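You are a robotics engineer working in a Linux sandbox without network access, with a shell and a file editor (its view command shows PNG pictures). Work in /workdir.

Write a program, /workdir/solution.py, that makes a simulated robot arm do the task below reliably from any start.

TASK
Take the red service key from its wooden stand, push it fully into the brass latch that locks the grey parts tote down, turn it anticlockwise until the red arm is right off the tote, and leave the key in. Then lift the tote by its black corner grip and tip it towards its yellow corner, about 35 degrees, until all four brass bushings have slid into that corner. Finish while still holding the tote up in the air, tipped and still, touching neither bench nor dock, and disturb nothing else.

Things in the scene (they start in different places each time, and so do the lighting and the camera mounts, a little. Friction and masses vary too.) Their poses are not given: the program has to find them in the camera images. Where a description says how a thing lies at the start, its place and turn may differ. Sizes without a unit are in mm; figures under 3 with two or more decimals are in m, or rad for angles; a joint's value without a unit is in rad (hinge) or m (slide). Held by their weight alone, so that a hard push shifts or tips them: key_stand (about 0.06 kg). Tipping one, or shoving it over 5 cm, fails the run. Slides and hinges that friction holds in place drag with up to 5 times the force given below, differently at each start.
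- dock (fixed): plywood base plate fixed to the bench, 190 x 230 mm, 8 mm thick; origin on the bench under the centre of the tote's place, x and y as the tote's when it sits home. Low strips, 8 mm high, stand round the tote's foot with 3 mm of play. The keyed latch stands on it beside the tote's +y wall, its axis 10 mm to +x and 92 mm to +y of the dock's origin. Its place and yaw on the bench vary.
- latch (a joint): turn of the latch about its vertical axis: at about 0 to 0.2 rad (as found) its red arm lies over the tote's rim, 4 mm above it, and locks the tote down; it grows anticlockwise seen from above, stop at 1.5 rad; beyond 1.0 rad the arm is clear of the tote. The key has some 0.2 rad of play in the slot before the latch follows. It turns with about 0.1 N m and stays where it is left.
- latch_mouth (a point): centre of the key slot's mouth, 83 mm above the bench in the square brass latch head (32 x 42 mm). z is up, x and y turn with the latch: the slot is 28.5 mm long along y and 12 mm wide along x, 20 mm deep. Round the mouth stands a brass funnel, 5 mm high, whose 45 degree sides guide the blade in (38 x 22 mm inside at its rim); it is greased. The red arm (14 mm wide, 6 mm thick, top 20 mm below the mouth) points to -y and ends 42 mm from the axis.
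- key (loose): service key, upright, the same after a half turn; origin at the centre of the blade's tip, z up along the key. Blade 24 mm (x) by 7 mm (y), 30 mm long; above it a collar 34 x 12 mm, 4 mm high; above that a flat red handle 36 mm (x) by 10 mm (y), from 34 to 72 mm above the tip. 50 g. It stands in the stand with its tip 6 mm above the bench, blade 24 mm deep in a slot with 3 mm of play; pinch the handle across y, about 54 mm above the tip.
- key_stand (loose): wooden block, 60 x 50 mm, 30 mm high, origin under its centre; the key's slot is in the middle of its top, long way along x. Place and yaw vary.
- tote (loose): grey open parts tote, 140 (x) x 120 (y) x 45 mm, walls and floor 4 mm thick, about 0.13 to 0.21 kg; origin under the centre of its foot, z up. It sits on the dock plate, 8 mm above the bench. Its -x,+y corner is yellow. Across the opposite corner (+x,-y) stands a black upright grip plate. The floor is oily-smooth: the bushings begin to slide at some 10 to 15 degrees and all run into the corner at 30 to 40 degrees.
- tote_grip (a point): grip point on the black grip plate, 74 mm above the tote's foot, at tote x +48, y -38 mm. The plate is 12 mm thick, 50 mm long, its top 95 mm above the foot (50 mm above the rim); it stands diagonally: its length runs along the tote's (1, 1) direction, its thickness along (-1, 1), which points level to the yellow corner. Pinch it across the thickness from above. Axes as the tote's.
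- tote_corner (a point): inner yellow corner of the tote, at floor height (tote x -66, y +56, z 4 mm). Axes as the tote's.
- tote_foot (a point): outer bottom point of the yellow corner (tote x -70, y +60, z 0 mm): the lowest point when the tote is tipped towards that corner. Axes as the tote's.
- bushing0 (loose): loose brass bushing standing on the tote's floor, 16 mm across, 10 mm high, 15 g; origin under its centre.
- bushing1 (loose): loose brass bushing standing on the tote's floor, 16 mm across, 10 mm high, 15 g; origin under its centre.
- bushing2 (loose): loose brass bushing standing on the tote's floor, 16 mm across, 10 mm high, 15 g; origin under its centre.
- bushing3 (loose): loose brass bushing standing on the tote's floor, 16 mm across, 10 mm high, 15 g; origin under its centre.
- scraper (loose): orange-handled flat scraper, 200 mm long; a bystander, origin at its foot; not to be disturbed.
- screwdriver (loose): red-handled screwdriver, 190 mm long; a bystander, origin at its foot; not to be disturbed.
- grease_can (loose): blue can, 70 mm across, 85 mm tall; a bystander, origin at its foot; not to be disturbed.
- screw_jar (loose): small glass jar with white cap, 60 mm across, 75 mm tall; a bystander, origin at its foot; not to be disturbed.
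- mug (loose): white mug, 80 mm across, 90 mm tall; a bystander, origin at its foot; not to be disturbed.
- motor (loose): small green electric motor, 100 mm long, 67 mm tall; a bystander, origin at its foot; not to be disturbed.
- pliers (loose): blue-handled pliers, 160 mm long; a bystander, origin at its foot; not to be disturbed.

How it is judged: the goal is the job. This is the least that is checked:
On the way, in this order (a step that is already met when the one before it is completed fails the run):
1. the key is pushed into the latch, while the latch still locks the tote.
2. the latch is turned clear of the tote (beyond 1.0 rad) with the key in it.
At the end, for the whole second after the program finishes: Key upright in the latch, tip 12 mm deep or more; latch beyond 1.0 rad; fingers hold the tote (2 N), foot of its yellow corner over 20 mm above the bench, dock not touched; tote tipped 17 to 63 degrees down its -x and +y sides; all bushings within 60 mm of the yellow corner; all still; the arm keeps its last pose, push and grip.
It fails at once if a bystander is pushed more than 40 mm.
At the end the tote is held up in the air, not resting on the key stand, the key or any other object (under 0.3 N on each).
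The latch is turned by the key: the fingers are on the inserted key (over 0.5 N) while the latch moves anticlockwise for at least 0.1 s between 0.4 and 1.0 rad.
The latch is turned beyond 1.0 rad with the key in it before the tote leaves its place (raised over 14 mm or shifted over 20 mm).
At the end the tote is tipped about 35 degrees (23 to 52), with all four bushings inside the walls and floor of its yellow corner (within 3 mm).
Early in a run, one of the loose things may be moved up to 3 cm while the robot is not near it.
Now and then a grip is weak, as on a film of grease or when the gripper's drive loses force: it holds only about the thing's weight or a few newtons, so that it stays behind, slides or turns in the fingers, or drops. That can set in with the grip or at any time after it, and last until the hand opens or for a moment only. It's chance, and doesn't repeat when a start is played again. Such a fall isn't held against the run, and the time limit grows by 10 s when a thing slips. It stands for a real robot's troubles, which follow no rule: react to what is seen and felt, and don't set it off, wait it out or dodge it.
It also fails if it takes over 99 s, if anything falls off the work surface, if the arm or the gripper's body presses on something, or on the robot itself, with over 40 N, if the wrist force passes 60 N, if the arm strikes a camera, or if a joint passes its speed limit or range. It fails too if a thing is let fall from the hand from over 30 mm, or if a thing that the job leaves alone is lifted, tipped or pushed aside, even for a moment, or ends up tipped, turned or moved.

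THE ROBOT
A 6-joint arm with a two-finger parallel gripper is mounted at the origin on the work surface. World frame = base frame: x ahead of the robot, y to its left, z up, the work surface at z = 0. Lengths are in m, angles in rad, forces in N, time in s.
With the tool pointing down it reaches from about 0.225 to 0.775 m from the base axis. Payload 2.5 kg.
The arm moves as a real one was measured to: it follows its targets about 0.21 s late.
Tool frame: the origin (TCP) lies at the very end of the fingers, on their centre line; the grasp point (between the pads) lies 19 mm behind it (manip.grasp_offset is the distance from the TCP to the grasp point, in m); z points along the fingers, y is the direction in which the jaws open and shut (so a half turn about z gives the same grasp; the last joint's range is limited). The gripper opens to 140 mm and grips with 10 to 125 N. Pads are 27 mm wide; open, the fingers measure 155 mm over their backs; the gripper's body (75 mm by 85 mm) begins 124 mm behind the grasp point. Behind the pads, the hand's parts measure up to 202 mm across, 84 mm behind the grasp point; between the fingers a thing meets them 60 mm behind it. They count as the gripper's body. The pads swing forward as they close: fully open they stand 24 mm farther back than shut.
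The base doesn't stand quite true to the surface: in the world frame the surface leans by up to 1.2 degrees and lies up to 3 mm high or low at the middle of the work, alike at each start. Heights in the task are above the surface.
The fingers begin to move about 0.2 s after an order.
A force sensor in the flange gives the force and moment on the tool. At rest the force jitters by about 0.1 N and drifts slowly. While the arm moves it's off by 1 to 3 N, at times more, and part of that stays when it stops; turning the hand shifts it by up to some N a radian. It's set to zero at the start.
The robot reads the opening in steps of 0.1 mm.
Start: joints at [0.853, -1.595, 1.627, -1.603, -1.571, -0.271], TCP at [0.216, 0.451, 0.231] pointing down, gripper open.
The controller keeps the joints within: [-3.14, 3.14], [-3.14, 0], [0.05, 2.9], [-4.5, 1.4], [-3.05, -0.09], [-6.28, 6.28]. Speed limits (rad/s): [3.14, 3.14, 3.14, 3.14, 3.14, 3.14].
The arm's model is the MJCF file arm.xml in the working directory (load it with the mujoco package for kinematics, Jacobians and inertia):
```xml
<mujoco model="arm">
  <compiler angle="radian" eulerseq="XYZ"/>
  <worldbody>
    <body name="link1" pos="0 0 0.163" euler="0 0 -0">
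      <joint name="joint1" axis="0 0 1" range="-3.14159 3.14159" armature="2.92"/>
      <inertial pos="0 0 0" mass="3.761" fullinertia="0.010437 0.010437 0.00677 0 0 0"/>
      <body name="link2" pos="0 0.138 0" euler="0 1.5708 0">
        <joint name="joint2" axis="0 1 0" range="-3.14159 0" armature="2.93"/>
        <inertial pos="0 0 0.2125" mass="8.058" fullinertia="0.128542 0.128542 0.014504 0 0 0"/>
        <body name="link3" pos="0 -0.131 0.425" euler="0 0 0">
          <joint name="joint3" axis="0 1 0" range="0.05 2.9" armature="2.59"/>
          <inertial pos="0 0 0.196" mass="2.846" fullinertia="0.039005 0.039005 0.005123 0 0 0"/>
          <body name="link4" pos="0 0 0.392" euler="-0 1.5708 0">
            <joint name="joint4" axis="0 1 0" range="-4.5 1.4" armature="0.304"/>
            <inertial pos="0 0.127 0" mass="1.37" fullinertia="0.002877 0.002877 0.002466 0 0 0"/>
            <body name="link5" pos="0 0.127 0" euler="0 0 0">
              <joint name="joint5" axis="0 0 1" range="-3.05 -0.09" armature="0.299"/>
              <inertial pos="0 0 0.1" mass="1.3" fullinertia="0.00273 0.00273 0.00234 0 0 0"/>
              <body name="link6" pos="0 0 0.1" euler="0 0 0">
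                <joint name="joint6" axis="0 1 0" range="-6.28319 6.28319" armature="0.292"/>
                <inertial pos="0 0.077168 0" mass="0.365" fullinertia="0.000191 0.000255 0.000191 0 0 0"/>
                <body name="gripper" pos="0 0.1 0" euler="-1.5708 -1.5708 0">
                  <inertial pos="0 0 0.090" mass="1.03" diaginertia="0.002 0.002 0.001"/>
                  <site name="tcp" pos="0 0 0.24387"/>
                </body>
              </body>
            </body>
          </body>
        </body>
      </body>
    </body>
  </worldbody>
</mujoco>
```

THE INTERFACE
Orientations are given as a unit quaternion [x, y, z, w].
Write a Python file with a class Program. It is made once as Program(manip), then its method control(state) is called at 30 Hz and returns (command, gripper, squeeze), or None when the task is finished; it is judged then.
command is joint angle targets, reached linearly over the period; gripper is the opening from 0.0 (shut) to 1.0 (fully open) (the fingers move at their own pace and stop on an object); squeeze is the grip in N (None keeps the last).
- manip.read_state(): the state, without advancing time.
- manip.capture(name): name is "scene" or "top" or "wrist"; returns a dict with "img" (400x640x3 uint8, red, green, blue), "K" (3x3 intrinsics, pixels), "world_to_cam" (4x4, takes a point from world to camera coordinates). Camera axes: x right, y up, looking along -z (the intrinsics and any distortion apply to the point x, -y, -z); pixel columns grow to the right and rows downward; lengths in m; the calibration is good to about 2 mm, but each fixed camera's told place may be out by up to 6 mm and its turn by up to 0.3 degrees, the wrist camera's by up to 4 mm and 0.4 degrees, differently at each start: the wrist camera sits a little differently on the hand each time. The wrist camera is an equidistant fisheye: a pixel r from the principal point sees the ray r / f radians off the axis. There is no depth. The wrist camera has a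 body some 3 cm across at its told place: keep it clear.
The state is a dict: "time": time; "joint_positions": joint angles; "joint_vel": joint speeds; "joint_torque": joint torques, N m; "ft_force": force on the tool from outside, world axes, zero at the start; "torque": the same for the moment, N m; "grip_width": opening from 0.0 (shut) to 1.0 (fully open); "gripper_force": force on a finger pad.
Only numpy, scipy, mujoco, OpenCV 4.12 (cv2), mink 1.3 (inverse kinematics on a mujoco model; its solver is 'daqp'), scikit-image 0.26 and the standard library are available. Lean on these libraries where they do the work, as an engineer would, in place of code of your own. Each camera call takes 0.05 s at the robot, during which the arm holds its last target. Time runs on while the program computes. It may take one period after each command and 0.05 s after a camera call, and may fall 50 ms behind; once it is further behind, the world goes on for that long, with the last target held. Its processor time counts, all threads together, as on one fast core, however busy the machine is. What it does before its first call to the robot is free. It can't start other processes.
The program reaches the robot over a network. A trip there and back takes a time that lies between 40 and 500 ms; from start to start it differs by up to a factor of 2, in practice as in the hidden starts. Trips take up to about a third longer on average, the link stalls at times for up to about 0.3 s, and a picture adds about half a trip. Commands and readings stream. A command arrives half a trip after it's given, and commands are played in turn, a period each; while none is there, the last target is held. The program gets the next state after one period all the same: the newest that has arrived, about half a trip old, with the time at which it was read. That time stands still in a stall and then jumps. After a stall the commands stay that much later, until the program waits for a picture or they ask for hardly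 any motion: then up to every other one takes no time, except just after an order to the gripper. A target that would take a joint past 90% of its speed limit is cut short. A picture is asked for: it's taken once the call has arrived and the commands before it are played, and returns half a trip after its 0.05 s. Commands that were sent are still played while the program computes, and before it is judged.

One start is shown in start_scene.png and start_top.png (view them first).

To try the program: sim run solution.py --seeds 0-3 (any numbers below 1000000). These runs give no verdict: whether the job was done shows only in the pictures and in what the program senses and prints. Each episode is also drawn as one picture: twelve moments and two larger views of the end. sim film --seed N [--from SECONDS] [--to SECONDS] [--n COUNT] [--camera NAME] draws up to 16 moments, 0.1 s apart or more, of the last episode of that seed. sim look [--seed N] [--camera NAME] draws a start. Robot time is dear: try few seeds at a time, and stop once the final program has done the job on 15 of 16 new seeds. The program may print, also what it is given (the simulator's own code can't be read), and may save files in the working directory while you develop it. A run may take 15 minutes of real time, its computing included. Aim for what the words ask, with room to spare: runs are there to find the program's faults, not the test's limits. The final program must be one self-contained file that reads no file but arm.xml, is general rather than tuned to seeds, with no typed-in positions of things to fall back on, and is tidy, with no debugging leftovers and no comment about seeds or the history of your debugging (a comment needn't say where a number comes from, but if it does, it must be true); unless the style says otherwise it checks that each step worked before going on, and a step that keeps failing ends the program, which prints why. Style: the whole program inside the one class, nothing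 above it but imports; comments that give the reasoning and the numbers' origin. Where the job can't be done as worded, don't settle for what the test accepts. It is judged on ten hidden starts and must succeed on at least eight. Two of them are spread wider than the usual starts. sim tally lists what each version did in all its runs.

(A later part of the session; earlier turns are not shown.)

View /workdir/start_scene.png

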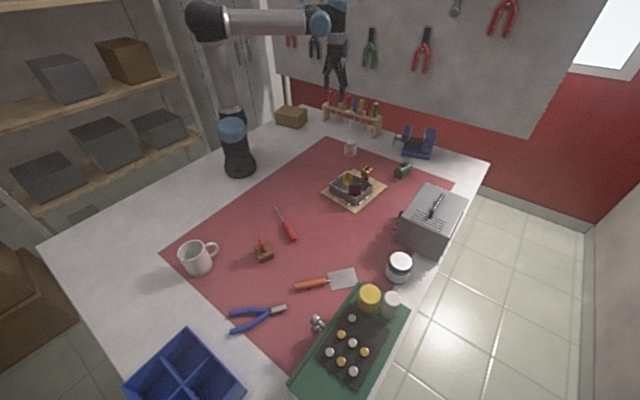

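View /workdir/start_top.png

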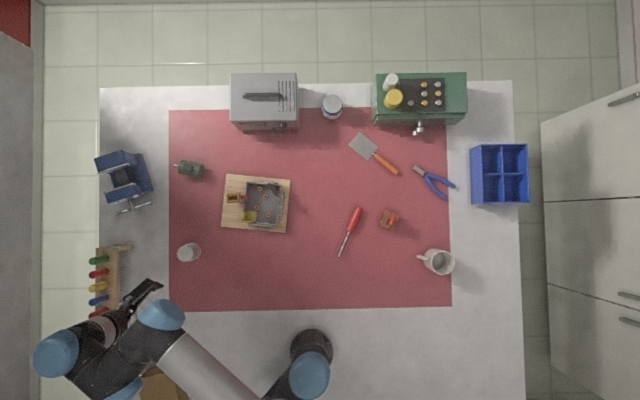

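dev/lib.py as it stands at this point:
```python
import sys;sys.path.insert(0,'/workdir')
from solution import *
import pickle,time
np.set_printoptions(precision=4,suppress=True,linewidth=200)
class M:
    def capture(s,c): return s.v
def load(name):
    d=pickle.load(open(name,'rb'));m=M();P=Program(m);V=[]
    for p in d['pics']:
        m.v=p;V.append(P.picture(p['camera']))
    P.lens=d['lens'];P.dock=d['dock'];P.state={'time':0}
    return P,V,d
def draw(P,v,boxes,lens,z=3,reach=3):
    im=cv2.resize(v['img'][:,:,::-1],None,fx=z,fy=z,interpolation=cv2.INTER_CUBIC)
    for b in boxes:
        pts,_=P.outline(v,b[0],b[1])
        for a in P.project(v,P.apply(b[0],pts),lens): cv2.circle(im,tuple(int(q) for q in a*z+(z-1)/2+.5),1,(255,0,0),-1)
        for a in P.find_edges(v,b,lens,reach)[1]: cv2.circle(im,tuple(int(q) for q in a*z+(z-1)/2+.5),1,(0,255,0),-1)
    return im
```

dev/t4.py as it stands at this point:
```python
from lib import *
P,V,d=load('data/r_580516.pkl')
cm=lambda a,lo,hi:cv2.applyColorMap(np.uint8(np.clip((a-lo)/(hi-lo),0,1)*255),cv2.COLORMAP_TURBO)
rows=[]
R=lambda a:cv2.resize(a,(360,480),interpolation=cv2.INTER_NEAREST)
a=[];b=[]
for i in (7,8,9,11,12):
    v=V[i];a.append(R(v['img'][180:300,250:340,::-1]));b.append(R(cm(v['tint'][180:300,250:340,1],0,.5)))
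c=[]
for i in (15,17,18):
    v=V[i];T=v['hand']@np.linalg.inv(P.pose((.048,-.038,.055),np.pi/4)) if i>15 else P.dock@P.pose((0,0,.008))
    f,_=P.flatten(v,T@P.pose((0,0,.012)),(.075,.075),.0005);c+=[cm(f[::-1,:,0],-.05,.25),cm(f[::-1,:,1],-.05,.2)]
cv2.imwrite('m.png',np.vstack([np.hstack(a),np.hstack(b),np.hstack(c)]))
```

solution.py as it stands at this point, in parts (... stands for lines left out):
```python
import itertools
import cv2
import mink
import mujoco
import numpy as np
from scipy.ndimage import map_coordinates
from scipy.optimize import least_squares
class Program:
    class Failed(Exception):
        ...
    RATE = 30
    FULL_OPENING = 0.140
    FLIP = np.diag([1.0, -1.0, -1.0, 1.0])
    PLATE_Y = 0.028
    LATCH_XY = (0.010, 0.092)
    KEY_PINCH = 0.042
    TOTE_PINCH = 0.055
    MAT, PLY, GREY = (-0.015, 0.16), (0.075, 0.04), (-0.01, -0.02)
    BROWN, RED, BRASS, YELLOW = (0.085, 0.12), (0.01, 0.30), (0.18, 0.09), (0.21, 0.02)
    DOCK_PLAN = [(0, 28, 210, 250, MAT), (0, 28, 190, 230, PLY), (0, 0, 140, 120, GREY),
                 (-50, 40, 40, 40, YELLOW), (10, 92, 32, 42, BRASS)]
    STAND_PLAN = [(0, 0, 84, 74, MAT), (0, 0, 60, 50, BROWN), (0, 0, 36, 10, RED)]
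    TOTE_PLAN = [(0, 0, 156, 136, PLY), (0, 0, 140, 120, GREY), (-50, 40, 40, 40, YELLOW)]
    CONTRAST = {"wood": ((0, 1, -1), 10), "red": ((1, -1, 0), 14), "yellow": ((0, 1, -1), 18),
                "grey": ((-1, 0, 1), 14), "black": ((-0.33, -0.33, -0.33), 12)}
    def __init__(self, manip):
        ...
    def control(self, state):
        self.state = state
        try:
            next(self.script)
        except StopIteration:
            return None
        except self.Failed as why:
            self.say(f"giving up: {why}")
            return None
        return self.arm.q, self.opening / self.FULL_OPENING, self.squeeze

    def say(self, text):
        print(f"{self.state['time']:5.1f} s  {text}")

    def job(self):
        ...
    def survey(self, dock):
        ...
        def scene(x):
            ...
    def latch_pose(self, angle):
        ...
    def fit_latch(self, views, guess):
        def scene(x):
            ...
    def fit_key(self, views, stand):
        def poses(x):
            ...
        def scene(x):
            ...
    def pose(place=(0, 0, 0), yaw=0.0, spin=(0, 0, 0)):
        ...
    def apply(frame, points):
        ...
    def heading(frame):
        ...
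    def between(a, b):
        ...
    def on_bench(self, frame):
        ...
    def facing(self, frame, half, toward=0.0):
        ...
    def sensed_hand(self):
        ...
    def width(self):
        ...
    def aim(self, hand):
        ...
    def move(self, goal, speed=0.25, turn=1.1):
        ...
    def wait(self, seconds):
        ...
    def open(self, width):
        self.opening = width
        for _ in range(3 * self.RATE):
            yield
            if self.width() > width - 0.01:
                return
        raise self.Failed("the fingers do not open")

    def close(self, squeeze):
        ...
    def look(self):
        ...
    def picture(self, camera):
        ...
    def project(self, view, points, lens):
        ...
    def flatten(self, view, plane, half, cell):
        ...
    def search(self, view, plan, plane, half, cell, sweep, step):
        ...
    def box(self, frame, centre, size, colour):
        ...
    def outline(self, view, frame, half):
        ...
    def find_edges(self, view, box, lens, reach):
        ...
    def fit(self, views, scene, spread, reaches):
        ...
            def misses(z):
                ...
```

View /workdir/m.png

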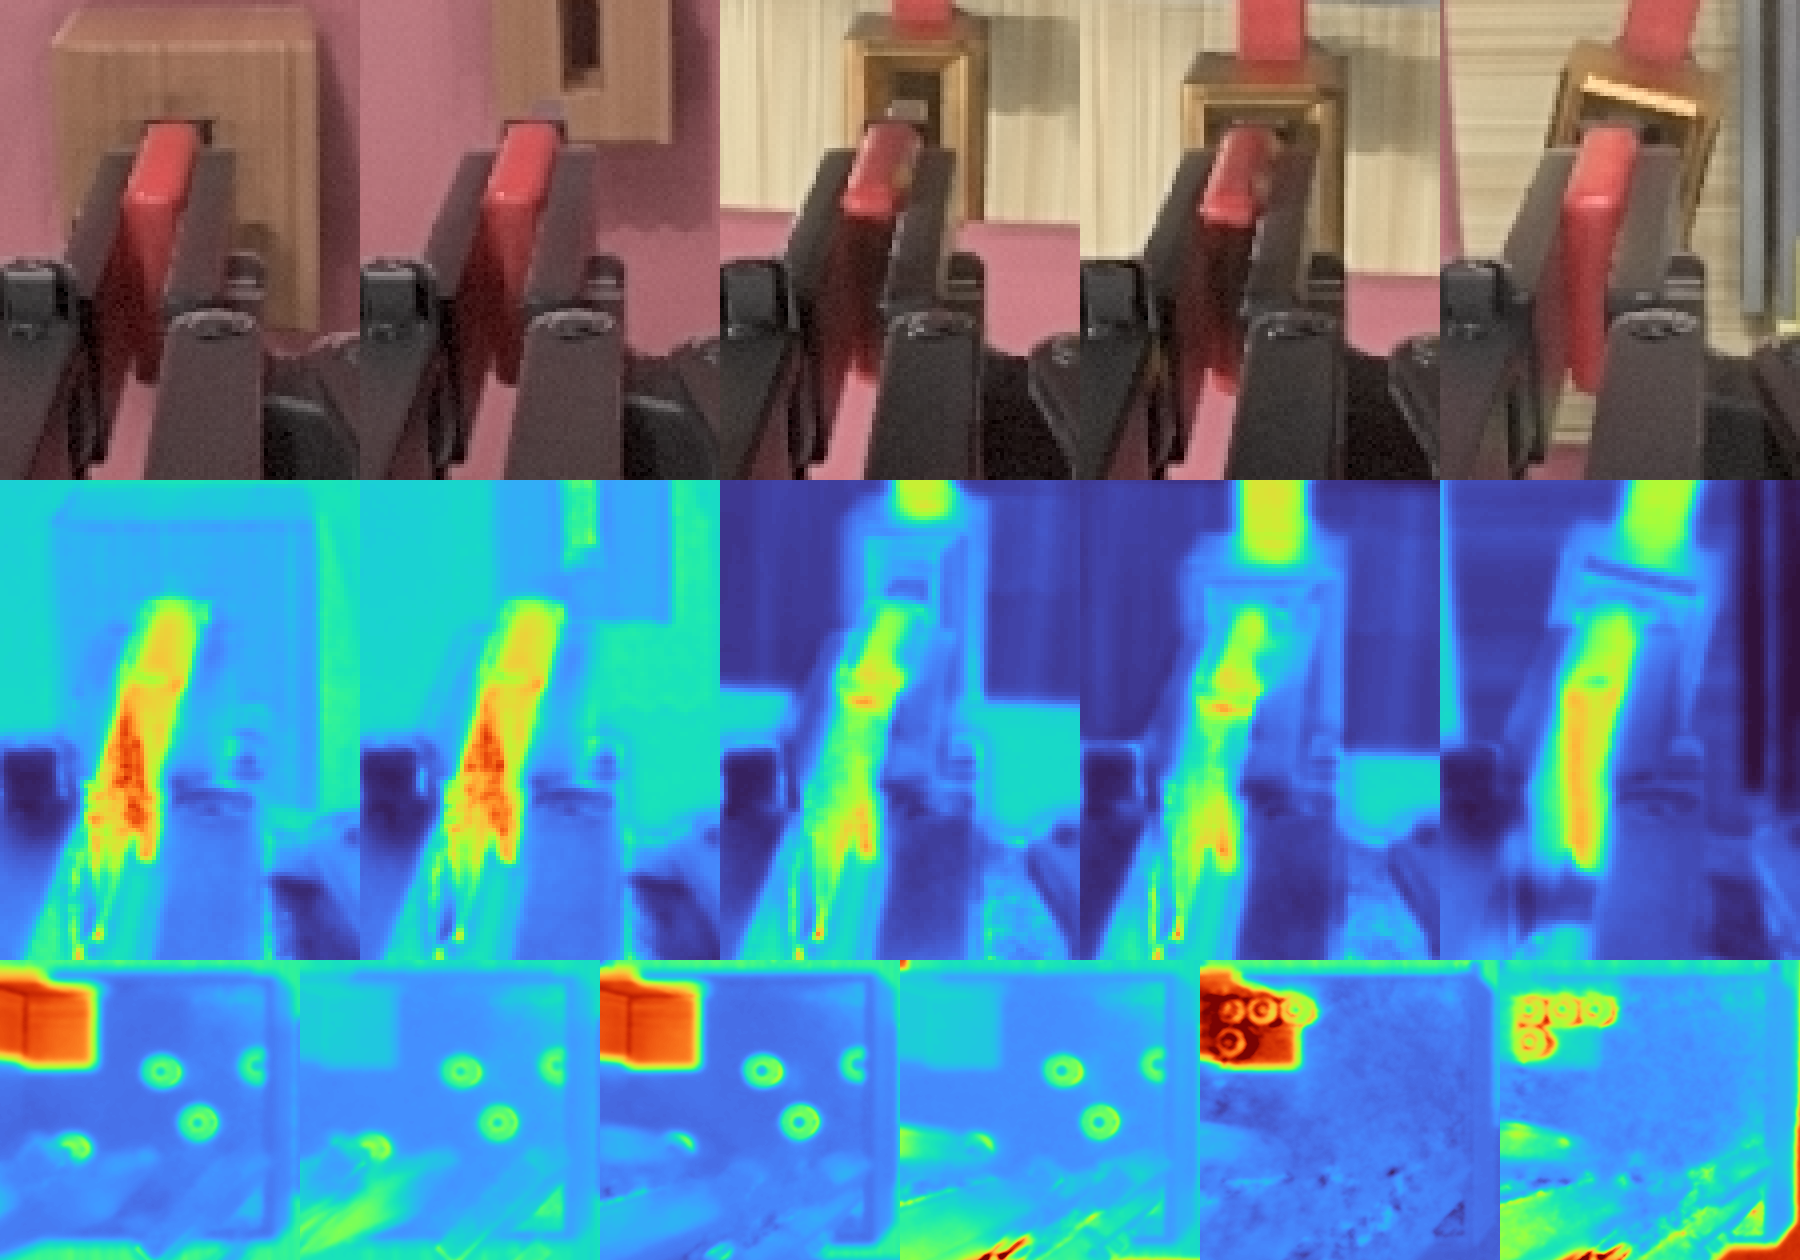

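```bash
cd /workdir; cp solution.py dev/v1.py; cat > solution.py <<'E'
import itertools

import cv2
import mink
import mujoco
import numpy as np
from scipy.ndimage import map_coordinates
from scipy.optimize import least_squares


class Program:
    """Unlock the tote with the service key, then lift it and tip it towards its yellow corner.

    The top camera places the dock and the stand roughly. The wrist camera does the rest:
    boxes of the task's sizes are fitted to colour edges in its pictures. The steps are
    generators that yield once a control period, so the job reads from top to bottom.

    Frames are 4x4 matrices. "hand" is the tool frame turned over: origin at the fingertips,
    z up along the fingers, y along the jaws, x towards the camera. Lengths are in m, but
    plans and boxes are written in mm, as in the task.
    """

    class Failed(Exception):
        """The job cannot go on; the text says why."""

    class Slipped(Exception):
        """The fingers have not got, or no longer have, a proper hold."""

    RATE = 30
    FULL_OPENING = 0.140
    FLIP = np.diag([1.0, -1.0, -1.0, 1.0])
    TRIES = 4

    # The key's tip stands 6 mm above the bench in the stand, and 83 - 20 mm in the latch.
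    STAND_FLOOR, SLOT_FLOOR = 0.006, 0.063
    # Fingertips above the key's tip: 30 mm of pad on the handle, and 8 mm left to slide
    # before they meet the collar.
    KEY_PINCH = 0.042
    # Fingertips above the tote's foot: the task's grip point (74 mm) less the 19 mm grasp offset.
    TOTE_PINCH = 0.055
    # A key that has slid to the very fingertips hangs 72 mm below them; it still has to
    # pass over the grip plate (103 mm).
    CARRY_HEIGHT = 0.178
    # The arm is clear from 1.0 rad and hits its stop at 1.5: aim between, nearer the stop.
    LATCH_AIM, LATCH_CLEAR, KEY_PLAY = 1.35, 1.15, 0.2
    # "About 35 degrees", and a steeper tilt to free a bushing that stalls (all run by 40).
    TILT, STEEP_TILT = np.radians(36), np.radians(45)

    # Tints, (green - blue, red - green) over brightness, read off the cameras' pictures.
    # They hardly change with the lighting.
    MAT, PLY, GREY = (-0.015, 0.16), (0.075, 0.04), (-0.01, -0.02)
    BROWN, RED, BRASS, YELLOW = (0.085, 0.12), (0.01, 0.30), (0.18, 0.09), (0.21, 0.02)
    REDDER_THAN_MAT = 0.225
    # Plan views for the rough search: (x, y, length, width, tint), painted in turn. The
    # plate's offset (28) and the yellow patch's size (40) were measured in wrist pictures.
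    TOTE_PLAN = [(0, 0, 140, 120, GREY), (-50, 40, 40, 40, YELLOW)]
    DOCK_PLAN = [(0, 28, 210, 250, MAT), (0, 28, 190, 230, PLY), *TOTE_PLAN, (10, 92, 32, 42, BRASS)]
    STAND_PLAN = [(0, 0, 84, 74, MAT), (0, 0, 60, 50, BROWN), (0, 0, 36, 10, RED)]
    # Bare mat for a key laid along x, and for the hand that leans over it from -x.
    CLEARING_PLAN = [(-25, 0, 190, 120, MAT)]
    # For each colour: the mix of red, green and blue that falls on leaving it, and the least
    # fall, as a share of the brightness, that counts as an edge.
    CONTRAST = {"ply": ((0, 1, -1), 0.025), "red": ((1, -1, 0), 0.04), "yellow": ((0, 1, -1), 0.045),
                "grey": ((-1, 0, 1), 0.035), "black": ((-1, -1, -1), 0.12)}

    def __init__(self, manip):
        self.manip = manip
        model = mujoco.MjModel.from_xml_path("arm.xml")
        self.arm, self.sensed_arm = mink.Configuration(model), mink.Configuration(model)
        self.reach_task = mink.FrameTask("tcp", "site", position_cost=1.0, orientation_cost=0.3)
        self.limits = [mink.ConfigurationLimit(model)]
        self.opening, self.squeeze = self.FULL_OPENING, 20.0
        self.lens = np.zeros(7)  # correction of the wrist camera: shift, turn, focal length
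        self.state = self.hand = self.top_view = self.dock = self.stand = self.latch = None
        self.script = self.job()

    def control(self, state):
        self.state = state
        try:
            next(self.script)
        except StopIteration:
            return None
        except self.Failed as why:
            self.say(f"giving up: {why}")
            return None
        return self.arm.q, self.opening / self.FULL_OPENING, self.squeeze

    def say(self, text):
        print(f"{self.state['time']:5.1f} s  {text}")

    def job(self):
        self.arm.update(self.state["joint_positions"])
        self.hand = self.sensed_hand()
        dock, stand = self.find_dock_and_stand()
        yield from self.survey(dock)
        self.stand = self.on_bench(stand)
        yield from self.unlock()
        yield from self.gather_bushings()

    # ------------------------------------------------------------------ dock and camera

    def find_dock_and_stand(self):
        """Search the arm's whole reach in the top picture, at about the things' mid height."""
        for _ in range(self.TRIES):
            self.top_view = self.picture("top")
            area = self.pose((0.5, 0, 0.025))
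            dock, dock_misfit = self.search(self.top_view, self.DOCK_PLAN, area, (0.42, 0.6), 0.006, range(0, 360, 6))
            stand, stand_misfit = self.search(self.top_view, self.STAND_PLAN, area, (0.34, 0.6), 0.004, range(0, 180, 30))
            # Both match to about 0.05; bare mat is 0.075 from the stand's plan.
            if dock_misfit < 0.08 and stand_misfit < 0.07:
                return dock @ self.pose((0, 0, -0.025)), stand
        raise self.Failed("the top camera does not show the dock and the key stand")

    def survey(self, rough):
        """Fit the dock, the bench's lean and the wrist camera's mounting error together.

        Turning the hand between pictures reveals the camera's sideways error, and leaning
        it reveals the error along the fingers. No lean goes away from the base, where
        reach is short.
        """
        centre = self.apply(rough, (0, 0.028, 0))
        bearing = np.arctan2(centre[1], centre[0])

        def dock(x):
            return rough @ self.pose(x[7:10], x[10], (x[11], x[12], 0))

        def scene(x):
            return [self.box(dock(x), (0, 28, 4), (190, 230, 8), "ply")], x[:7]

        # Half the task's bounds for the camera and the lean; the rough search for the rest.
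        spread = [0.002] * 3 + [0.0035] * 3 + [0.003] + [0.02] * 3 + [0.1, 0.01, 0.01]
        views = []
        for _ in range(2):
            for yaw, lean in ((90, 10), (0, -25), (-90, 0)):
                yield from self.move(self.pose(centre, bearing + np.radians(yaw))
                                     @ self.pose(spin=(0, np.radians(lean), 0)) @ self.pose((-0.01, 0.01, 0.165)))
                views.append((yield from self.look()))
            x, support = self.fit(views, scene, spread, (18, 8, 4, 3))
            if support[0] > 0.45:  # the tote hides up to a third of the plate's outline
                self.lens, self.dock = x[:7], dock(x)
                self.read_latch(views[1:])
                self.say(f"dock found, latch at {self.latch:.2f} rad")
                return
        raise self.Failed("the dock's outline does not match the wrist pictures")

    # ------------------------------------------------------------------ key and latch

    def unlock(self):
        """Look where the key is, do what follows from that, and look again."""
        near = self.stand
        for _ in range(2 * self.TRIES):
            place, key = yield from self.find_key(near)
            self.say(f"key {place}, latch at {self.latch:.2f} rad")
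            try:
                if place == "in the latch":
                    if self.latch > self.LATCH_CLEAR:
                        return
                    yield from self.turn_key()
                elif place == "in the stand":
                    yield from self.take_key(key)
                    yield from self.insert_key()
                else:
                    yield from self.rescue_key(key)
            except self.Slipped as why:
                self.say(f"slip: {why}")
            near = self.on_bench(self.sensed_hand())
            yield from self.let_go()
        raise self.Failed("the latch is still not open after several attempts")

    def find_key(self, near):
        """Return where the key is and its frame, leaving the open hand above it."""
        if self.distance(near, self.slot()) < 0.03:
            yield from self.move(self.facing(self.slot(), self.hand) @ self.pose((0, 0, 0.1)))
            view = yield from self.look()
            self.read_latch([view])
            key, support = self.fit_key([view], self.slot(), 0.002, 0.1)
            if support > 0.45:
                return "in the latch", key
        for _ in range(2):
            # The camera is 85 mm ahead of the fingers: this puts it over the spot.
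            above = self.pose(near[:3, 3], np.arctan2(near[1, 3], near[0, 3]))
            self.opening = 0.1
            yield from self.move(above @ self.pose((-0.095, 0.02, 0.17)))
            view = yield from self.look()
            if self.distance(near, self.stand) < 0.1:
                # The stand may have been moved by 3 cm since the top picture.
                stand, _ = self.search(view, self.STAND_PLAN, self.stand @ self.pose((0, 0, 0.045)),
                                       (0.11, 0.11), 0.002, range(0, 180, 6))
                key = self.facing(self.on_bench(stand), above) @ self.pose((0, 0, self.STAND_FLOOR))
                key, support = self.fit_key([view], key, 0.002, 0.05)
                if support > 0.45:
                    self.stand, self.opening = self.on_bench(key), 0.045
                    yield from self.move(self.stand @ self.pose((0, 0, 0.105)))
                    key, support = self.fit_key([view, (yield from self.look())], key, 0.004, 0.05)
                    if support > 0.45:
                        return "in the stand", key
            key = self.spot_lying_key(view, near)
            if key is not None:
                self.opening = 0.07
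                yield from self.move(self.facing(self.across(key), above) @ self.pose((0, 0, 0.135)))
                key, support = self.fit_key([view, (yield from self.look())], key, 0.015, 0.15)
                if support > 0.35:
                    return "lying loose", key
        raise self.Failed("the key is nowhere to be seen")

    def take_key(self, key):
        handle = self.apply(key, (0, 0, 0.053))
        upright = self.on_bench(self.pose(handle, self.heading(key)))
        upright[:3, 3] = handle
        yield from self.move(upright @ self.pose((0, 0, self.KEY_PINCH - 0.053)), speed=0.1)
        # A light grip carries 50 g easily, and lets the key slide if it is pushed too hard.
        yield from self.grip(0.010, 15)
        yield from self.move(self.at_height(self.hand, self.CARRY_HEIGHT), holding=0.010)

    def insert_key(self):
        """Carry the key to the latch and seat it, allowing for how it sits in the fingers."""
        # The heading is chosen so that the later quarter turn ends with the camera in front.
        slot = self.facing(self.slot(), self.pose(yaw=-np.pi / 2))
        for _ in range(self.TRIES):
            yield from self.move(self.at_height(slot, self.CARRY_HEIGHT), holding=0.010)
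            held = self.key_in_hand((yield from self.look()))
            yield from self.push_home(slot, held, 0.010)
            tip = self.sensed_hand() @ self.key_in_hand((yield from self.look()))
            offset = self.between(slot, tip)[0]
            self.say(f"key's tip {1000 * (0.020 - offset[2]):.0f} mm deep")
            # A key that missed stands 20 mm or more above the slot's floor.
            if offset[2] < 0.010:
                return
        raise self.Failed("the key will not go into the slot")

    def push_home(self, slot, held, width):
        """Lower the key, which sits in the hand as `held`, until it meets the slot's floor."""
        to_hand = np.linalg.inv(held)
        # From 6 mm over the funnel's rim to 6 mm past the floor, for errors in height.
        yield from self.move(slot @ self.pose((0, 0, 0.031)) @ to_hand, speed=0.1, holding=width)
        yield from self.press(slot @ self.pose((0, 0, -0.006)) @ to_hand, lead=0.005)
        self.check_hold(width)

    def turn_key(self):
        # The squeeze is only taken up when the fingers close, so turning needs a new grip:
        # 0.5 N m across 27 mm pads takes 19 N; this has three times that.
        pinch = self.facing(self.slot(), self.hand) @ self.pose((0, 0, self.KEY_PINCH))
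        yield from self.move(pinch, speed=0.1)
        yield from self.grip(0.010, 60)
        yield from self.move(pinch @ self.pose(yaw=self.LATCH_AIM + self.KEY_PLAY - self.latch), turn=0.8)
        # Back to the middle of the play, so that the key is left standing free.
        yield from self.move(self.hand @ self.pose(yaw=-self.KEY_PLAY))
        self.latch = self.LATCH_AIM

    def rescue_key(self, key):
        """Bring a fallen key to the latch.

        The hand cannot lie flat, so the quarter turn that stands the key up is shared: it
        leans 45 degrees one way to pick and 45 the other to insert. That takes room, so the
        key is first moved, from straight above, to bare mat.
        """
        area = self.pose((0.52, 0, 0))
        clearing, _ = self.search(self.top_view, self.CLEARING_PLAN, area, (0.17, 0.5), 0.006, range(-30, 31, 15))
        pinch = self.facing(self.across(key), self.hand)
        yield from self.grip_lying_key(pinch, pinch @ self.pose((0, 0, 0.1)))
        yield from self.move(self.at_height(self.hand, 0.14), holding=0.036)
        # Handle towards the base: that is the side the hand will lean to.
        laid = self.on_bench(clearing) @ self.pose((0, 0, 0.005))
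        tip_ahead = self.between(pinch, key)[0][0] > 0
        lay = laid if tip_ahead else laid @ self.pose(yaw=np.pi)
        yield from self.move(self.at_height(lay, 0.14), holding=0.036)
        yield from self.move(lay @ self.pose((0, 0, 0.015)), speed=0.15, holding=0.036)
        yield from self.press(lay @ self.pose((0, 0, -0.008)), lead=0.004)
        yield from self.let_go()

        # The key's y is up and its z towards the base, with the handle's centre at `laid`.
        key = laid @ self.pose(yaw=-np.pi / 2, spin=(0, 0, 0)) @ self.pose(spin=(np.pi / 2, 0, 0)) @ self.pose((0, 0, -0.053))
        views = [(yield from self.look())]
        lean = self.pose(spin=(0, -np.pi / 4, 0)) @ self.pose((0.0135, 0, 0))  # low pad corner at the origin
        yield from self.move(laid @ self.pose((0, 0, 0.05)) @ lean)
        views.append((yield from self.look()))
        key, support = self.fit_key(views, key, 0.003, 0.02)
        if support < 0.35:
            raise self.Slipped("the key is not where it was laid")
        pinch = self.facing(self.across(key), laid)
        yield from self.grip_lying_key(pinch @ lean, pinch @ self.pose((0, 0, 0.02)) @ lean)
        held = np.linalg.inv(self.hand) @ key
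        yield from self.move(self.at_height(self.hand, self.CARRY_HEIGHT), holding=0.036)
        slot = min((self.slot(), self.slot() @ self.pose(yaw=np.pi)),
                   key=lambda frame: (frame @ np.linalg.inv(held))[0, 2])
        yield from self.move(self.at_height(slot @ np.linalg.inv(held), self.CARRY_HEIGHT), turn=0.8, holding=0.036)
        yield from self.push_home(slot, held, 0.036)
        if self.between(slot, self.sensed_hand() @ held)[0][2] > 0.010:
            raise self.Failed("the rescued key will not go into the slot")

    def grip_lying_key(self, pinch, start):
        """Feel for the surface beside the flat handle, and take the handle by its 36 mm width."""
        up = self.dock[:3, 2]
        self.opening = 0.052
        yield from self.move(self.shifted(pinch, 0.012 * up), speed=0.08)
        yield from self.press(self.shifted(pinch, -0.009 * up), lead=0.003)
        # The pads swing forward a little as they close.
        yield from self.move(self.shifted(self.hand, 0.002 * up))
        yield from self.grip(0.036, 30)

    # ------------------------------------------------------------------ tote

    def gather_bushings(self):
        tote = self.dock @ self.pose((0, 0, 0.008))
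        for _ in range(self.TRIES):
            tote = yield from self.find_tote(tote)
            try:
                yield from self.lift_and_tip(tote)
                return
            except self.Slipped as why:
                self.say(f"slip: {why}")
            yield from self.put_tote_down()
            yield from self.let_go()
        raise self.Failed("the tote keeps slipping")

    def find_tote(self, near):
        """Fit the tote in two pictures, leaving the open hand over its grip plate."""
        for _ in range(2):
            self.opening = 0.1
            above = self.facing(self.on_bench(near) @ self.pose(yaw=np.pi / 4), self.hand)
            yield from self.move(above @ self.pose((-0.07, 0.02, 0.175)))
            view = yield from self.look()
            rough, _ = self.search(view, self.TOTE_PLAN, self.on_bench(near) @ self.pose((0, 0, 0.03)),
                                   (0.19, 0.19), 0.004, range(0, 360, 5))
            near = rough @ self.pose((0, 0, -0.022))
            tote, support = self.fit_tote([view], near)
            if support > 0.3:
                self.opening = 0.04
                yield from self.move(self.tote_grip(tote) @ self.pose((0, 0, 0.07)))
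                tote, support = self.fit_tote([view, (yield from self.look())], tote)
                if support > 0.3:
                    return tote
        raise self.Failed("the tote is not standing near its dock")

    def lift_and_tip(self, tote):
        pinch = self.tote_grip(tote)
        yield from self.move(pinch, speed=0.1)
        yield from self.grip(0.012, 70)
        held = np.linalg.inv(pinch) @ tote
        # Straight up, well out of the 8 mm strips, and see that the tote has come along.
        yield from self.move(self.shifted(pinch, 0.022 * self.dock[:3, 2]), speed=0.05, holding=0.012)
        yield from self.check_tote(held)
        self.say("tote lifted")
        for tilts in ([self.TILT], [self.STEEP_TILT, self.TILT], [self.STEEP_TILT, self.TILT]):
            for tilt in tilts:
                # Slowly, so that the bushings slide and do not tumble.
                yield from self.move(self.tipped(tilt) @ np.linalg.inv(held), speed=0.06, turn=0.25, holding=0.012)
                yield from self.wait(0.6)
            view, tote = yield from self.check_tote(held)
            count = self.count_bushings(view, tote)
            tilt = np.degrees(np.arccos(tote[:3, 2] @ self.dock[:3, 2]))
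            self.say(f"tote tipped {tilt:.0f} degrees, {count} bushings in the yellow corner")
            if count == 4:
                return
        raise self.Failed("not all four bushings are seen in the yellow corner")

    def tipped(self, tilt):
        """The tote's frame when tipped about the foot of its yellow corner.

        The foot is 45 mm over the bench: clear of the strips (16 mm), yet a short fall. It
        is 20 mm in from its home, since the rim leans 25 mm out towards the key.
        """
        return (self.dock @ self.pose((-0.065, 0.040, 0.045), spin=tilt * np.array([-1, -1, 0]) / np.sqrt(2))
                @ self.pose((0.070, -0.060, 0)))

    def check_tote(self, held):
        """Return a picture and the tote's frame in it, if the tote still sits as `held`."""
        view = yield from self.look()
        self.check_hold(0.012)
        if self.state["gripper_force"] < 0.3 * self.squeeze:
            raise self.Slipped("the grip on the tote has gone slack")
        expected = self.sensed_hand() @ held
        tote, support = self.fit_tote([view], expected, in_hand=True)
        shift, spin = self.between(expected, tote)
        self.say(f"DBG {shift*1000} {np.degrees(spin)} {support}")
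        if support < 0.3 or np.linalg.norm(shift) > 0.008 or np.linalg.norm(spin) > 0.09:
            raise self.Slipped("the tote has moved in the fingers")
        return view, tote

    def put_tote_down(self):
        """Level the tote over its dock and lower it by feel, however far it has slid."""
        if self.width() < 0.005:
            return
        home = self.tote_grip(self.dock @ self.pose((0, 0, 0.008)))
        height = self.between(home, self.hand)[0][2]
        if height > 0.04:  # the plate can slide 40 mm before it leaves the fingers
            yield from self.move(home @ self.pose((0, 0, 0.04)), speed=0.1, turn=0.5)
            height = 0.04
        if self.width() > 0.005:
            yield from self.press(self.shifted(self.hand, -height * self.dock[:3, 2]), lead=0.004)

    # ------------------------------------------------------------------ frames

    @staticmethod
    def pose(place=(0, 0, 0), yaw=0.0, spin=(0, 0, 0)):
        """A frame at `place`, turned by `yaw` about z and then by the rotation vector `spin`."""
        frame = np.eye(4)
        frame[:3, :3] = cv2.Rodrigues(np.array(spin, float))[0] @ cv2.Rodrigues(np.array([0.0, 0.0, yaw]))[0]
        frame[:3, 3] = place
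        return frame

    @staticmethod
    def apply(frame, points):
        return np.asarray(points) @ frame[:3, :3].T + frame[:3, 3]

    @staticmethod
    def heading(frame):
        return np.arctan2(frame[1, 0], frame[0, 0])

    @staticmethod
    def distance(a, b):
        return np.linalg.norm(a[:2, 3] - b[:2, 3])

    @staticmethod
    def between(a, b):
        """The shift and the rotation vector from frame a to frame b, in a's axes."""
        step = np.linalg.inv(a) @ b
        return step[:3, 3], cv2.Rodrigues(step[:3, :3])[0].ravel()

    def shifted(self, frame, shift):
        return self.pose(shift) @ frame

    def at_height(self, frame, height):
        return self.shifted(frame, (height - self.between(self.dock, frame)[0][2]) * self.dock[:3, 2])

    def on_bench(self, frame):
        local = np.linalg.inv(self.dock) @ frame
        return self.dock @ self.pose((*local[:2, 3], 0), self.heading(local))

    def facing(self, frame, other):
        """Of two frames a half turn apart, which give the same grasp, the one more like `other`."""
        return frame if frame[:2, 0] @ other[:2, 0] >= 0 else frame @ self.pose(yaw=np.pi)

    def latch_frame(self, angle):
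        return self.dock @ self.pose((0.010, 0.092, 0), angle)

    def slot(self):
        """The frame of a key that is fully home in the latch."""
        return self.latch_frame(self.latch) @ self.pose((0, 0, self.SLOT_FLOOR), np.pi / 2)

    def tote_grip(self, tote):
        return self.facing(tote @ self.pose((0.048, -0.038, self.TOTE_PINCH), np.pi / 4), self.hand)

    def across(self, key):
        """A level frame at the handle of a lying key, with y along the handle's width."""
        frame = self.on_bench(self.pose(yaw=self.heading(key) + np.pi / 2))
        frame[:3, 3] = self.apply(key, (0, 0, 0.053))
        return frame

    # ------------------------------------------------------------------ arm and gripper

    def sensed_hand(self):
        self.sensed_arm.update(self.state["joint_positions"])
        return self.sensed_arm.get_transform_frame_to_world("tcp", "site").as_matrix() @ self.FLIP

    def width(self):
        return self.state["grip_width"] * self.FULL_OPENING

    def aim(self, hand):
        """Set the joint targets for a hand frame close to the last one."""
        self.reach_task.set_target(mink.SE3.from_matrix(hand @ self.FLIP))
        for _ in range(3):
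            step = mink.solve_ik(self.arm, [self.reach_task], 1.0, "daqp", damping=1e-6, limits=self.limits)
            self.arm.integrate_inplace(step, 1.0)
        if np.linalg.norm(self.reach_task.compute_error(self.arm)) > 0.003:
            raise self.Failed("the hand's goal is out of reach")
        self.hand = hand

    def move(self, goal, speed=0.25, turn=1.1, holding=None):
        """A straight minimum-jerk move at these mean speeds, feeling for a thing `holding` wide."""
        start = self.hand
        shift, spin = self.between(start, goal)
        seconds = max(np.linalg.norm(shift) / speed, np.linalg.norm(spin) / turn) + 0.25
        for t in np.linspace(0, 1, int(seconds * self.RATE) + 1)[1:]:
            s = t ** 3 * (10 - 15 * t + 6 * t * t)
            self.aim(start @ self.pose(s * shift, spin=s * spin))
            yield
            if holding:
                self.check_hold(holding)

    def press(self, goal, lead):
        """Slide towards `goal` and stop at a touch.

        News of a touch can be most of a second old. So the target never runs more than
        `lead` ahead of where the hand was last sensed, which bounds the force on any link.
        """
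        for _ in range(2 * self.RATE):
            yield
            if np.linalg.norm(self.between(self.hand, self.sensed_hand())[0]) < 0.001:
                break
        start, rest = self.hand, self.state["ft_force"]
        shift = self.between(start, goal)[0]
        length = np.linalg.norm(shift) + 1e-9
        way, sent = shift / length, 0.0
        for _ in range(15 * self.RATE):
            done = self.between(start, self.sensed_hand())[0] @ way
            if np.linalg.norm(self.state["ft_force"] - rest) > 6:  # twice the sensor's error in motion
                self.aim(start @ self.pose((done - 0.0005) * way))
                return
            if done > length - 0.001:
                return
            sent = min(length, sent + 0.02 / self.RATE, done + lead)
            self.aim(start @ self.pose(sent * way))
            yield

    def wait(self, seconds):
        for _ in range(round(seconds * self.RATE)):
            yield

    def grip(self, width, squeeze):
        """Close on a thing of this width, once the arm (0.21 s late) has caught up."""
        yield from self.wait(0.2)
        self.opening, self.squeeze = 0.0, squeeze
        for _ in range(2 * self.RATE):
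            yield
            if self.state["gripper_force"] > 0.6 * squeeze and self.width() < width + 0.002:
                break
        self.check_hold(width)
        if self.state["gripper_force"] < 0.3 * squeeze:
            raise self.Slipped("the fingers close without force")

    def check_hold(self, width):
        # The pads give by up to 2 mm under load.
        if abs(self.width() - width) > 0.005:
            raise self.Slipped(f"the fingers are {1000 * self.width():.0f} mm apart, not {1000 * width:.0f}")

    def let_go(self):
        """Open, then draw back along the fingers and up to where the hand can travel."""
        yield from self.wait(0.2)
        self.opening = max(0.045, min(self.width() + 0.016, 0.07))
        for _ in range(3 * self.RATE):
            yield
            if self.width() > self.opening - 0.004:
                break
        else:
            raise self.Failed("the fingers do not open")
        clear = self.hand @ self.pose((0, 0, 0.06))
        if self.between(self.dock, clear)[0][2] < 0.15:
            clear = self.at_height(clear, 0.15)
        yield from self.move(clear, speed=0.15)

    # ------------------------------------------------------------------ seeing things

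    def read_latch(self, views):
        """Update the latch's angle from its red arm: reddest of all angles, then its edges."""
        angles = np.arange(-0.1, 1.6, 0.05)
        spots = [(x, y, 0.063) for x in (-0.005, 0, 0.005) for y in (-0.030, -0.035, -0.040)]
        points = np.array([self.apply(self.latch_frame(angle), spots) for angle in angles])
        rough = angles[sum(self.redness(view, points).mean(1) for view in views).argmax()]

        def scene(x):  # the part of the arm that sticks out of the head
            return [self.box(self.latch_frame(rough + x[0]), (0, -31, 60), (14, 22, 6), "red")], self.lens

        x, support = self.fit(views, scene, [0.3], (5, 3))
        self.say(f"DBG latch {rough+x[0]} {support}")
        if support[0] > 0.25:
            self.latch = rough + x[0]
        elif self.latch is None:
            raise self.Failed("the latch's red arm is not to be seen")

    def fit_key(self, views, rough, height_spread, lean_spread):
        """Fit the red handle; return the key's frame and the share of the outline found."""
        centre = self.apply(rough, (0, 0, 0.053))

        def key(x):
            return self.pose(centre + x[:3], spin=x[3:]) @ self.pose(-centre) @ rough

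        def scene(x):
            return [self.box(key(x), (0, 0, 53), (36, 10, 38), "red")], self.lens

        x, support = self.fit(views, scene, [0.006, 0.006, height_spread, lean_spread, lean_spread, 0.2], (8, 5, 3, 3))
        self.say(f"DBG key {x} {support}")
        return key(x), support[0]

    def key_in_hand(self, view):
        """The key's frame in the hand's, from where the red begins and ends between the pads.

        Pinched flat, the key can only slide along the fingers and swing about the jaws'
        axis. The two ends of the handle's image tell those apart.
        """
        self.check_hold(0.010)
        hand, nominal = self.sensed_hand(), self.pose((0, 0, -self.KEY_PINCH))
        # Up the handle's near face and back over its top, on the side that no finger hides.
        path = [(0.018, z) for z in np.arange(-0.02, 0.072, 0.002)] + [(x, 0.072) for x in np.arange(0.018, -0.04, -0.0005)]
        points = self.apply(hand @ nominal, [[(x, y, z) for y in np.linspace(-0.001, 0.004, 6)] for x, z in path])
        rows = self.project(view, points[:, 2], self.lens)[:, 1]
        red = np.sort(self.redness(view, points), axis=1)[:, -3:].mean(1)
        red_so_far = np.cumsum(np.clip(red - self.REDDER_THAN_MAT, -0.05, 0.05) * np.gradient(rows))

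        slide, swing = (a.ravel() for a in np.mgrid[-0.012:0.0281:0.001, -0.6:0.61:0.02])
        pivot = (0.072 - self.KEY_PINCH - slide) / 2  # middle of the pads' patch on the handle
        ends = []
        for x, z in ((0.0175, 0.035), (-0.0175, 0.0715)):
            z = z - self.KEY_PINCH - slide - pivot
            end = np.c_[x * np.cos(swing) + z * np.sin(swing), 0 * z, z * np.cos(swing) - x * np.sin(swing) + pivot]
            ends.append(np.interp(self.project(view, self.apply(hand, end), self.lens)[:, 1], rows, red_so_far))
        # A slight cost on movement keeps a pixel of noise from being read as a slip.
        score = ends[1] - ends[0] - 4 * abs(slide) - 0.5 * abs(swing)
        i = score.argmax()
        self.say(f"DBG in hand {slide[i]:.3f} {swing[i]:.2f} {score[i]:.2f}")
        return self.pose((0, 0, pivot[i]), spin=(0, swing[i], 0)) @ self.pose((0, 0, -slide[i] - pivot[i])) @ nominal

    def spot_lying_key(self, view, near):
        """The rough frame of a key lying flat, or None. Its handle is the only red square."""
        plane, cell = near @ self.pose((0, 0, 0.012)), 0.0015
        flat, grid = self.flatten(view, plane, (0.25, 0.25), cell)
        mask = cv2.morphologyEx(np.uint8(flat[..., 1] > self.REDDER_THAN_MAT), cv2.MORPH_OPEN, np.ones((5, 5)))
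        squares = []
        for contour in cv2.findContours(mask, cv2.RETR_EXTERNAL, cv2.CHAIN_APPROX_SIMPLE)[0]:
            (col, row), sides, degrees = cv2.minAreaRect(contour)
            misfit = abs(np.array(sides) * cell - 0.036).max()
            if misfit < 0.013:
                squares.append((misfit, plane @ self.pose(grid[round(row), round(col)], np.radians(degrees))))
        if not squares:
            return None
        handle = min(squares, key=lambda square: square[0])[1]
        keys = [handle @ self.pose((0, 0, -0.005), turn * np.pi / 2) @ self.pose(spin=(np.pi / 2, 0, 0))
                @ self.pose((0, 0, -0.053)) for turn in range(4)]

        def blade_contrast(key):  # the blade differs from whatever lies on both sides of it
            lines = self.apply(key, [[(x, 0.003, z) for z in np.linspace(0.004, 0.030, 9)] for x in (-0.019, -0.006, 0.006, 0.019)])
            pixels = self.project(view, lines, self.lens).astype(np.float32)
            colour = cv2.remap(view["rgb"], pixels, None, cv2.INTER_LINEAR)
            return np.median(np.minimum(abs(colour[0] - colour[1]).sum(1), abs(colour[3] - colour[2]).sum(1)))

        return max(keys, key=blade_contrast)

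    def fit_tote(self, views, rough, in_hand=False):
        """Fit the tote's outline, yellow corner and, unless the fingers hide it, grip plate."""
        def tote(x):
            return rough @ self.pose(x[:3], spin=x[3:])

        def scene(x):
            frame = tote(x)
            boxes = [self.box(frame, (0, 0, 22.5), (140, 120, 45), "grey"),
                     self.box(frame, (-50, 40, 24.5), (40, 40, 41), "yellow")]
            if not in_hand:
                boxes.append(self.box(frame @ self.pose((0.048, -0.038, 0), np.pi / 4), (0, 0, 70), (50, 12, 50), "black"))
            return boxes, self.lens

        x, support = self.fit(views, scene, [0.01, 0.01, 0.006, 0.04, 0.04, 0.1], (12, 8, 4, 3))
        self.say(f"DBG tote {x} {support}")
        return tote(x), support[:2].mean()

    def count_bushings(self, view, tote):
        """How many brass rings lie within 60 mm of the yellow corner."""
        cell = 0.001
        flat, grid = self.flatten(view, tote @ self.pose((0, 0, 0.012)), (0.068, 0.058), cell)
        # Brass is yellower than the grey floor and redder than the yellow paint.
        brass = np.float32((flat[..., 0] > 0.06) & (flat[..., 1] > 0.02 + 0.17 * flat[..., 0]))
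        disc = np.float32(cv2.getStructuringElement(cv2.MORPH_ELLIPSE, (15, 15)))
        count = 0
        for _ in range(4):
            _, cover, _, (col, row) = cv2.minMaxLoc(cv2.filter2D(brass, -1, disc / disc.sum(), borderType=cv2.BORDER_CONSTANT))
            cv2.circle(brass, (col, row), 9, 0, -1)
            self.say(f"DBG bushing {grid[row,col]} {cover}")
            count += bool(cover > 0.4 and np.linalg.norm(grid[row, col] - (-0.066, 0.056, 0)) < 0.060)
        return count

    # ------------------------------------------------------------------ picture tools

    def look(self):
        yield from self.wait(0.45)  # the arm's 0.21 s lag, twice over
        view = self.picture("wrist")
        self.state = self.manip.read_state()
        return view

    def picture(self, camera):
        view = dict(self.manip.capture(camera), fisheye=camera == "wrist")
        view["rgb"] = cv2.GaussianBlur(view["img"].astype(np.float32), (0, 0), 0.8)
        r, g, b = cv2.split(view["rgb"])
        brightness = r + g + b + 20  # the 20 quietens the noise in black parts
        view["tint"] = cv2.merge([(g - b) / brightness, (r - g) / brightness])
        view["level"] = cv2.GaussianBlur(brightness, (0, 0), 4)
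        return view

    def project(self, view, points, lens):
        if view["fisheye"]:
            p = self.apply(self.pose(lens[:3], spin=lens[3:6]) @ view["world_to_cam"], points) * (1, -1, -1)
            r = np.hypot(p[..., 0], p[..., 1]) + 1e-12
            scale = (1 + lens[6]) * np.arctan2(r, p[..., 2]) / r
        else:
            p = self.apply(view["world_to_cam"], points) * (1, -1, -1)
            scale = 1 / p[..., 2]
        return view["K"][:2, 2] + view["K"][0, 0] * scale[..., None] * p[..., :2]

    def redness(self, view, points):
        pixels = self.project(view, points, self.lens)
        return map_coordinates(view["tint"][..., 1], [pixels[..., 1], pixels[..., 0]], order=1)

    def flatten(self, view, plane, half, cell):
        """The picture's tints on a grid in the xy plane of `plane`, and that grid."""
        x, y = np.meshgrid(np.arange(-half[0], half[0], cell), np.arange(-half[1], half[1], cell))
        grid = np.dstack([x, y, 0 * x])
        pixels = self.project(view, self.apply(plane, grid), self.lens).astype(np.float32)
        return cv2.remap(view["tint"], pixels, None, cv2.INTER_LINEAR), grid

    def search(self, view, plan, plane, half, cell, headings):
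        """Slide and turn a plan over a plane; return the best frame and its RMS tint error."""
        flat, grid = self.flatten(view, plane, half, cell)
        energy = (flat ** 2).sum(2)
        n = int(max(np.hypot(abs(x) + a / 2, abs(y) + b / 2) for x, y, a, b, _ in plan) / 1000 / cell)
        v, u = np.mgrid[-n:n + 1, -n:n + 1] * cell * 1000
        found = []
        for yaw in np.radians(headings):
            px, py = u * np.cos(yaw) + v * np.sin(yaw), v * np.cos(yaw) - u * np.sin(yaw)
            paint, mask = np.zeros((*u.shape, 2), np.float32), np.zeros(u.shape, np.float32)
            for x, y, a, b, tint in plan:
                inside = (abs(px - x) < a / 2) & (abs(py - y) < b / 2)
                paint[inside], mask[inside] = tint, 1
            cost = cv2.matchTemplate(energy, mask, cv2.TM_CCORR) - 2 * cv2.matchTemplate(flat, paint, cv2.TM_CCORR)
            least, _, (col, row), _ = cv2.minMaxLoc((cost + (paint ** 2).sum()) / mask.sum())
            found.append((plane @ self.pose(grid[row + n, col + n], yaw), np.sqrt(abs(least))))
        return min(found, key=lambda match: match[1])

    def box(self, frame, centre, size, colour):
        return frame @ self.pose(np.array(centre) / 1000), np.array(size) / 2000, colour

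    @staticmethod
    def outline(view, frame, half):
        """Points on a box's silhouette, short of the rounded corners, and their edges' directions."""
        eye = np.linalg.inv(view["world_to_cam"] @ frame)[:3, 3]
        points, along = [], []
        for a, side_b, side_c in itertools.product(range(3), (-1, 1), (-1, 1)):
            b, c = (a + 1) % 3, (a + 2) % 3
            if half[a] > 0.003 and (side_b * eye[b] > half[b]) != (side_c * eye[c] > half[c]):
                edge = np.zeros((int(min(half[a] / 0.0015, 24)), 3))
                edge[:, a] = np.linspace(0.0025 - half[a], half[a] - 0.0025, len(edge))
                edge[:, b], edge[:, c] = side_b * half[b], side_c * half[c]
                points.append(edge)
                along.append(np.tile(np.eye(3)[a], (len(edge), 1)))
        return np.vstack(points), np.vstack(along)

    def find_edges(self, view, box, lens, reach):
        """Seek the steepest fall of the box's colour within `reach` pixels across its outline.

        Returns the box's points that found an edge, those edges' pixels and outward
        normals, and the number of points tried.
        """
        frame, half, colour = box
        weights, least = self.CONTRAST[colour]
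        if colour not in view:
            view[colour] = view["rgb"] @ np.float32(weights) / view["level"]
        points, along = self.outline(view, frame, half)
        pixels = self.project(view, self.apply(frame, points), lens)
        normal = (self.project(view, self.apply(frame, points + 0.001 * along), lens) - pixels)[:, ::-1] * (1, -1)
        normal *= np.sign(((pixels - self.project(view, frame[:3, 3], lens)) * normal).sum(1))[:, None]
        normal /= np.linalg.norm(normal, axis=1, keepdims=True) + 1e-12
        offsets = np.arange(-reach - 1.5, reach + 1.6, 0.5)
        rays = pixels[:, None] + offsets[:, None] * normal[:, None]
        profile = map_coordinates(view[colour], [rays[..., 1], rays[..., 0]], order=1, mode="nearest")
        fall = profile[:, :-4] - profile[:, 4:]
        k = fall[:, 1:-1].argmax(1) + 1
        before, peak, after = (fall[np.arange(len(k)), k + i] for i in (-1, 0, 1))
        found = (peak > least) & (peak >= before) & (peak >= after)
        # The top of the parabola through those three samples, which are half a pixel apart.
        offset = offsets[k + 2] + 0.25 * (before - after) / np.minimum(before - 2 * peak + after, -1e-9)
        return points[found], (pixels + offset[:, None] * normal)[found], normal[found], len(points)

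    def fit(self, views, scene, spread, reaches):
        """Fit the parameters x of scene(x) -> (boxes, lens) to the edges in all views.

        `spread` is how far each parameter may be expected to lie from zero. Each box gets
        one more, in pixels, for the blur and rounding that shrink its outline all round.
        Returns x and, for each box, the share of its outline that lies on an edge.
        """
        n = len(spread)
        z = np.zeros(n + len(scene(np.zeros(n))[0]))

        def misses(z):
            boxes, lens = scene(z[:n] * spread)
            return [np.concatenate([((self.project(view, self.apply(box[0], points), lens) - pixels) * normal).sum(1)
                                    for view, (points, pixels, normal, _) in zip(views, seen)]) + shrink
                    for box, seen, shrink in zip(boxes, edges, z[n:])]

        def residuals(z, reach):
            # Cauchy loss on the edges, since some belong to other things.
            miss = np.concatenate(misses(z))
            scale = reach / 4
            return np.r_[np.sign(miss) * scale * np.sqrt(np.log1p((miss / scale) ** 2)), z]

        for reach in reaches:
            boxes, lens = scene(z[:n] * spread)
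            edges = [[self.find_edges(view, box, lens, reach) for view in views] for box in boxes]
            z = least_squares(residuals, z, args=(reach,), method="lm", max_nfev=6 * (len(z) + 1), ftol=1e-3).x
        support = [np.sum(abs(miss) < 1.5) / sum(e[3] for e in seen) for miss, seen in zip(misses(z), edges)]
        return z[:n] * spread, np.array(support)
E
cat > dev/t5.py <<'E'
from lib import *
P,V,d=load('data/r_580516.pkl')
def at(i): P.sensed_hand=lambda:V[i]['hand'];P.state={'time':i,'grip_width':.065}
P.read_latch(V[2:4]);P.read_latch([V[13]]);P.fit_key([V[13]],P.slot(),.002,.1)
for i in (7,8,9,11,12): at(i);P.key_in_hand(V[i])
v=V[14];near=P.dock
t=time.process_time();rough,e=P.search(v,P.TOTE_PLAN,P.dock@P.pose((0,0,.03)),(.19,.19),.004,range(0,360,5));print(P.between(P.dock,rough),e)
T,s=P.fit_tote([v],rough@P.pose((0,0,-.022)));print(P.between(P.dock,T),time.process_time()-t);T,s=P.fit_tote([v,V[15]],T);print(P.between(P.dock,T))
for i in (16,17,18):
    at(i);E=V[i]['hand']@np.linalg.inv(P.pose((.048,-.038,.055),np.pi/4))
    T,s=P.fit_tote([V[i]],E,True)
print(P.count_bushings(V[18],T))
for dz in (5,10,20,30): P.fit_tote([V[18]],E@P.pose((0,0,dz/1000)),True)
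E
python dev/t5.py; python -c "import scipy;print(scipy.__version__)"
```

```text
  0.0 s  DBG latch 0.0393739686971883 [0.8864]
  0.0 s  DBG latch 1.3531534562784924 [0.8182]
  0.0 s  DBG key [ 0.0009  0.0017 -0.0002  0.0183  0.0355  0.0389] [0.9808]
  7.0 s  DBG in hand 0.004 0.00 3.11
  8.0 s  DBG in hand 0.005 0.00 3.13
  9.0 s  DBG in hand 0.003 0.10 1.21
 11.0 s  DBG in hand 0.000 0.04 0.58
 12.0 s  DBG in hand 0.002 0.10 2.57
(array([ 0.002, -0.002,  0.03 ]), array([0., 0., 0.])) 0.04218721428306396
 12.0 s  DBG tote [0.0044 0.0085 0.0204 0.046  0.0418 0.0079] [0.4271 0.4487 0.2917]
(array([0.0064, 0.0065, 0.0284]), array([0.046 , 0.0418, 0.0079])) 0.13578421499999993
 12.0 s  DBG tote [-0.0005 -0.0061 -0.0052 -0.0955  0.0615 -0.0099] [0.2658 0.2949 0.1875]
(array([0.0057, 0.0006, 0.023 ]), array([-0.05  ,  0.103 ,  0.0014]))
 16.0 s  DBG tote [ 0.0098  0.0003  0.0141 -0.0022  0.0573  0.0107] [0.2778 0.5641]
 17.0 s  DBG tote [-0.0005  0.0015  0.001  -0.0093  0.007  -0.0007] [0.2063 0.6282]
 18.0 s  DBG tote [ 0.0006  0.0015  0.0023 -0.0049  0.0143  0.0017] [0.6032 0.5128]
 18.0 s  DBG bushing [-0.059  0.03  -0.   ] 1.0
 18.0 s  DBG bushing [-0.054  0.045 -0.   ] 1.0
 18.0 s  DBG bushing [-0.025  0.046 -0.   ] 1.0
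 18.0 s  DBG bushing [-0.04   0.051 -0.   ] 0.9526627063751221
4
 18.0 s  DBG tote [ 0.0007  0.0015 -0.0024 -0.0065  0.014   0.0019] [0.6032 0.5128]
 18.0 s  DBG tote [ 0.0009  0.0014 -0.0072 -0.0078  0.0132  0.0022] [0.6032 0.5128]
 18.0 s  DBG tote [ 0.0011  0.0014 -0.0167 -0.0101  0.0118  0.0025] [0.6032 0.5128]
 18.0 s  DBG tote [ 0.0014  0.0013 -0.0262 -0.0123  0.0095  0.003 ] [0.6032 0.5128]
1.16.1
```

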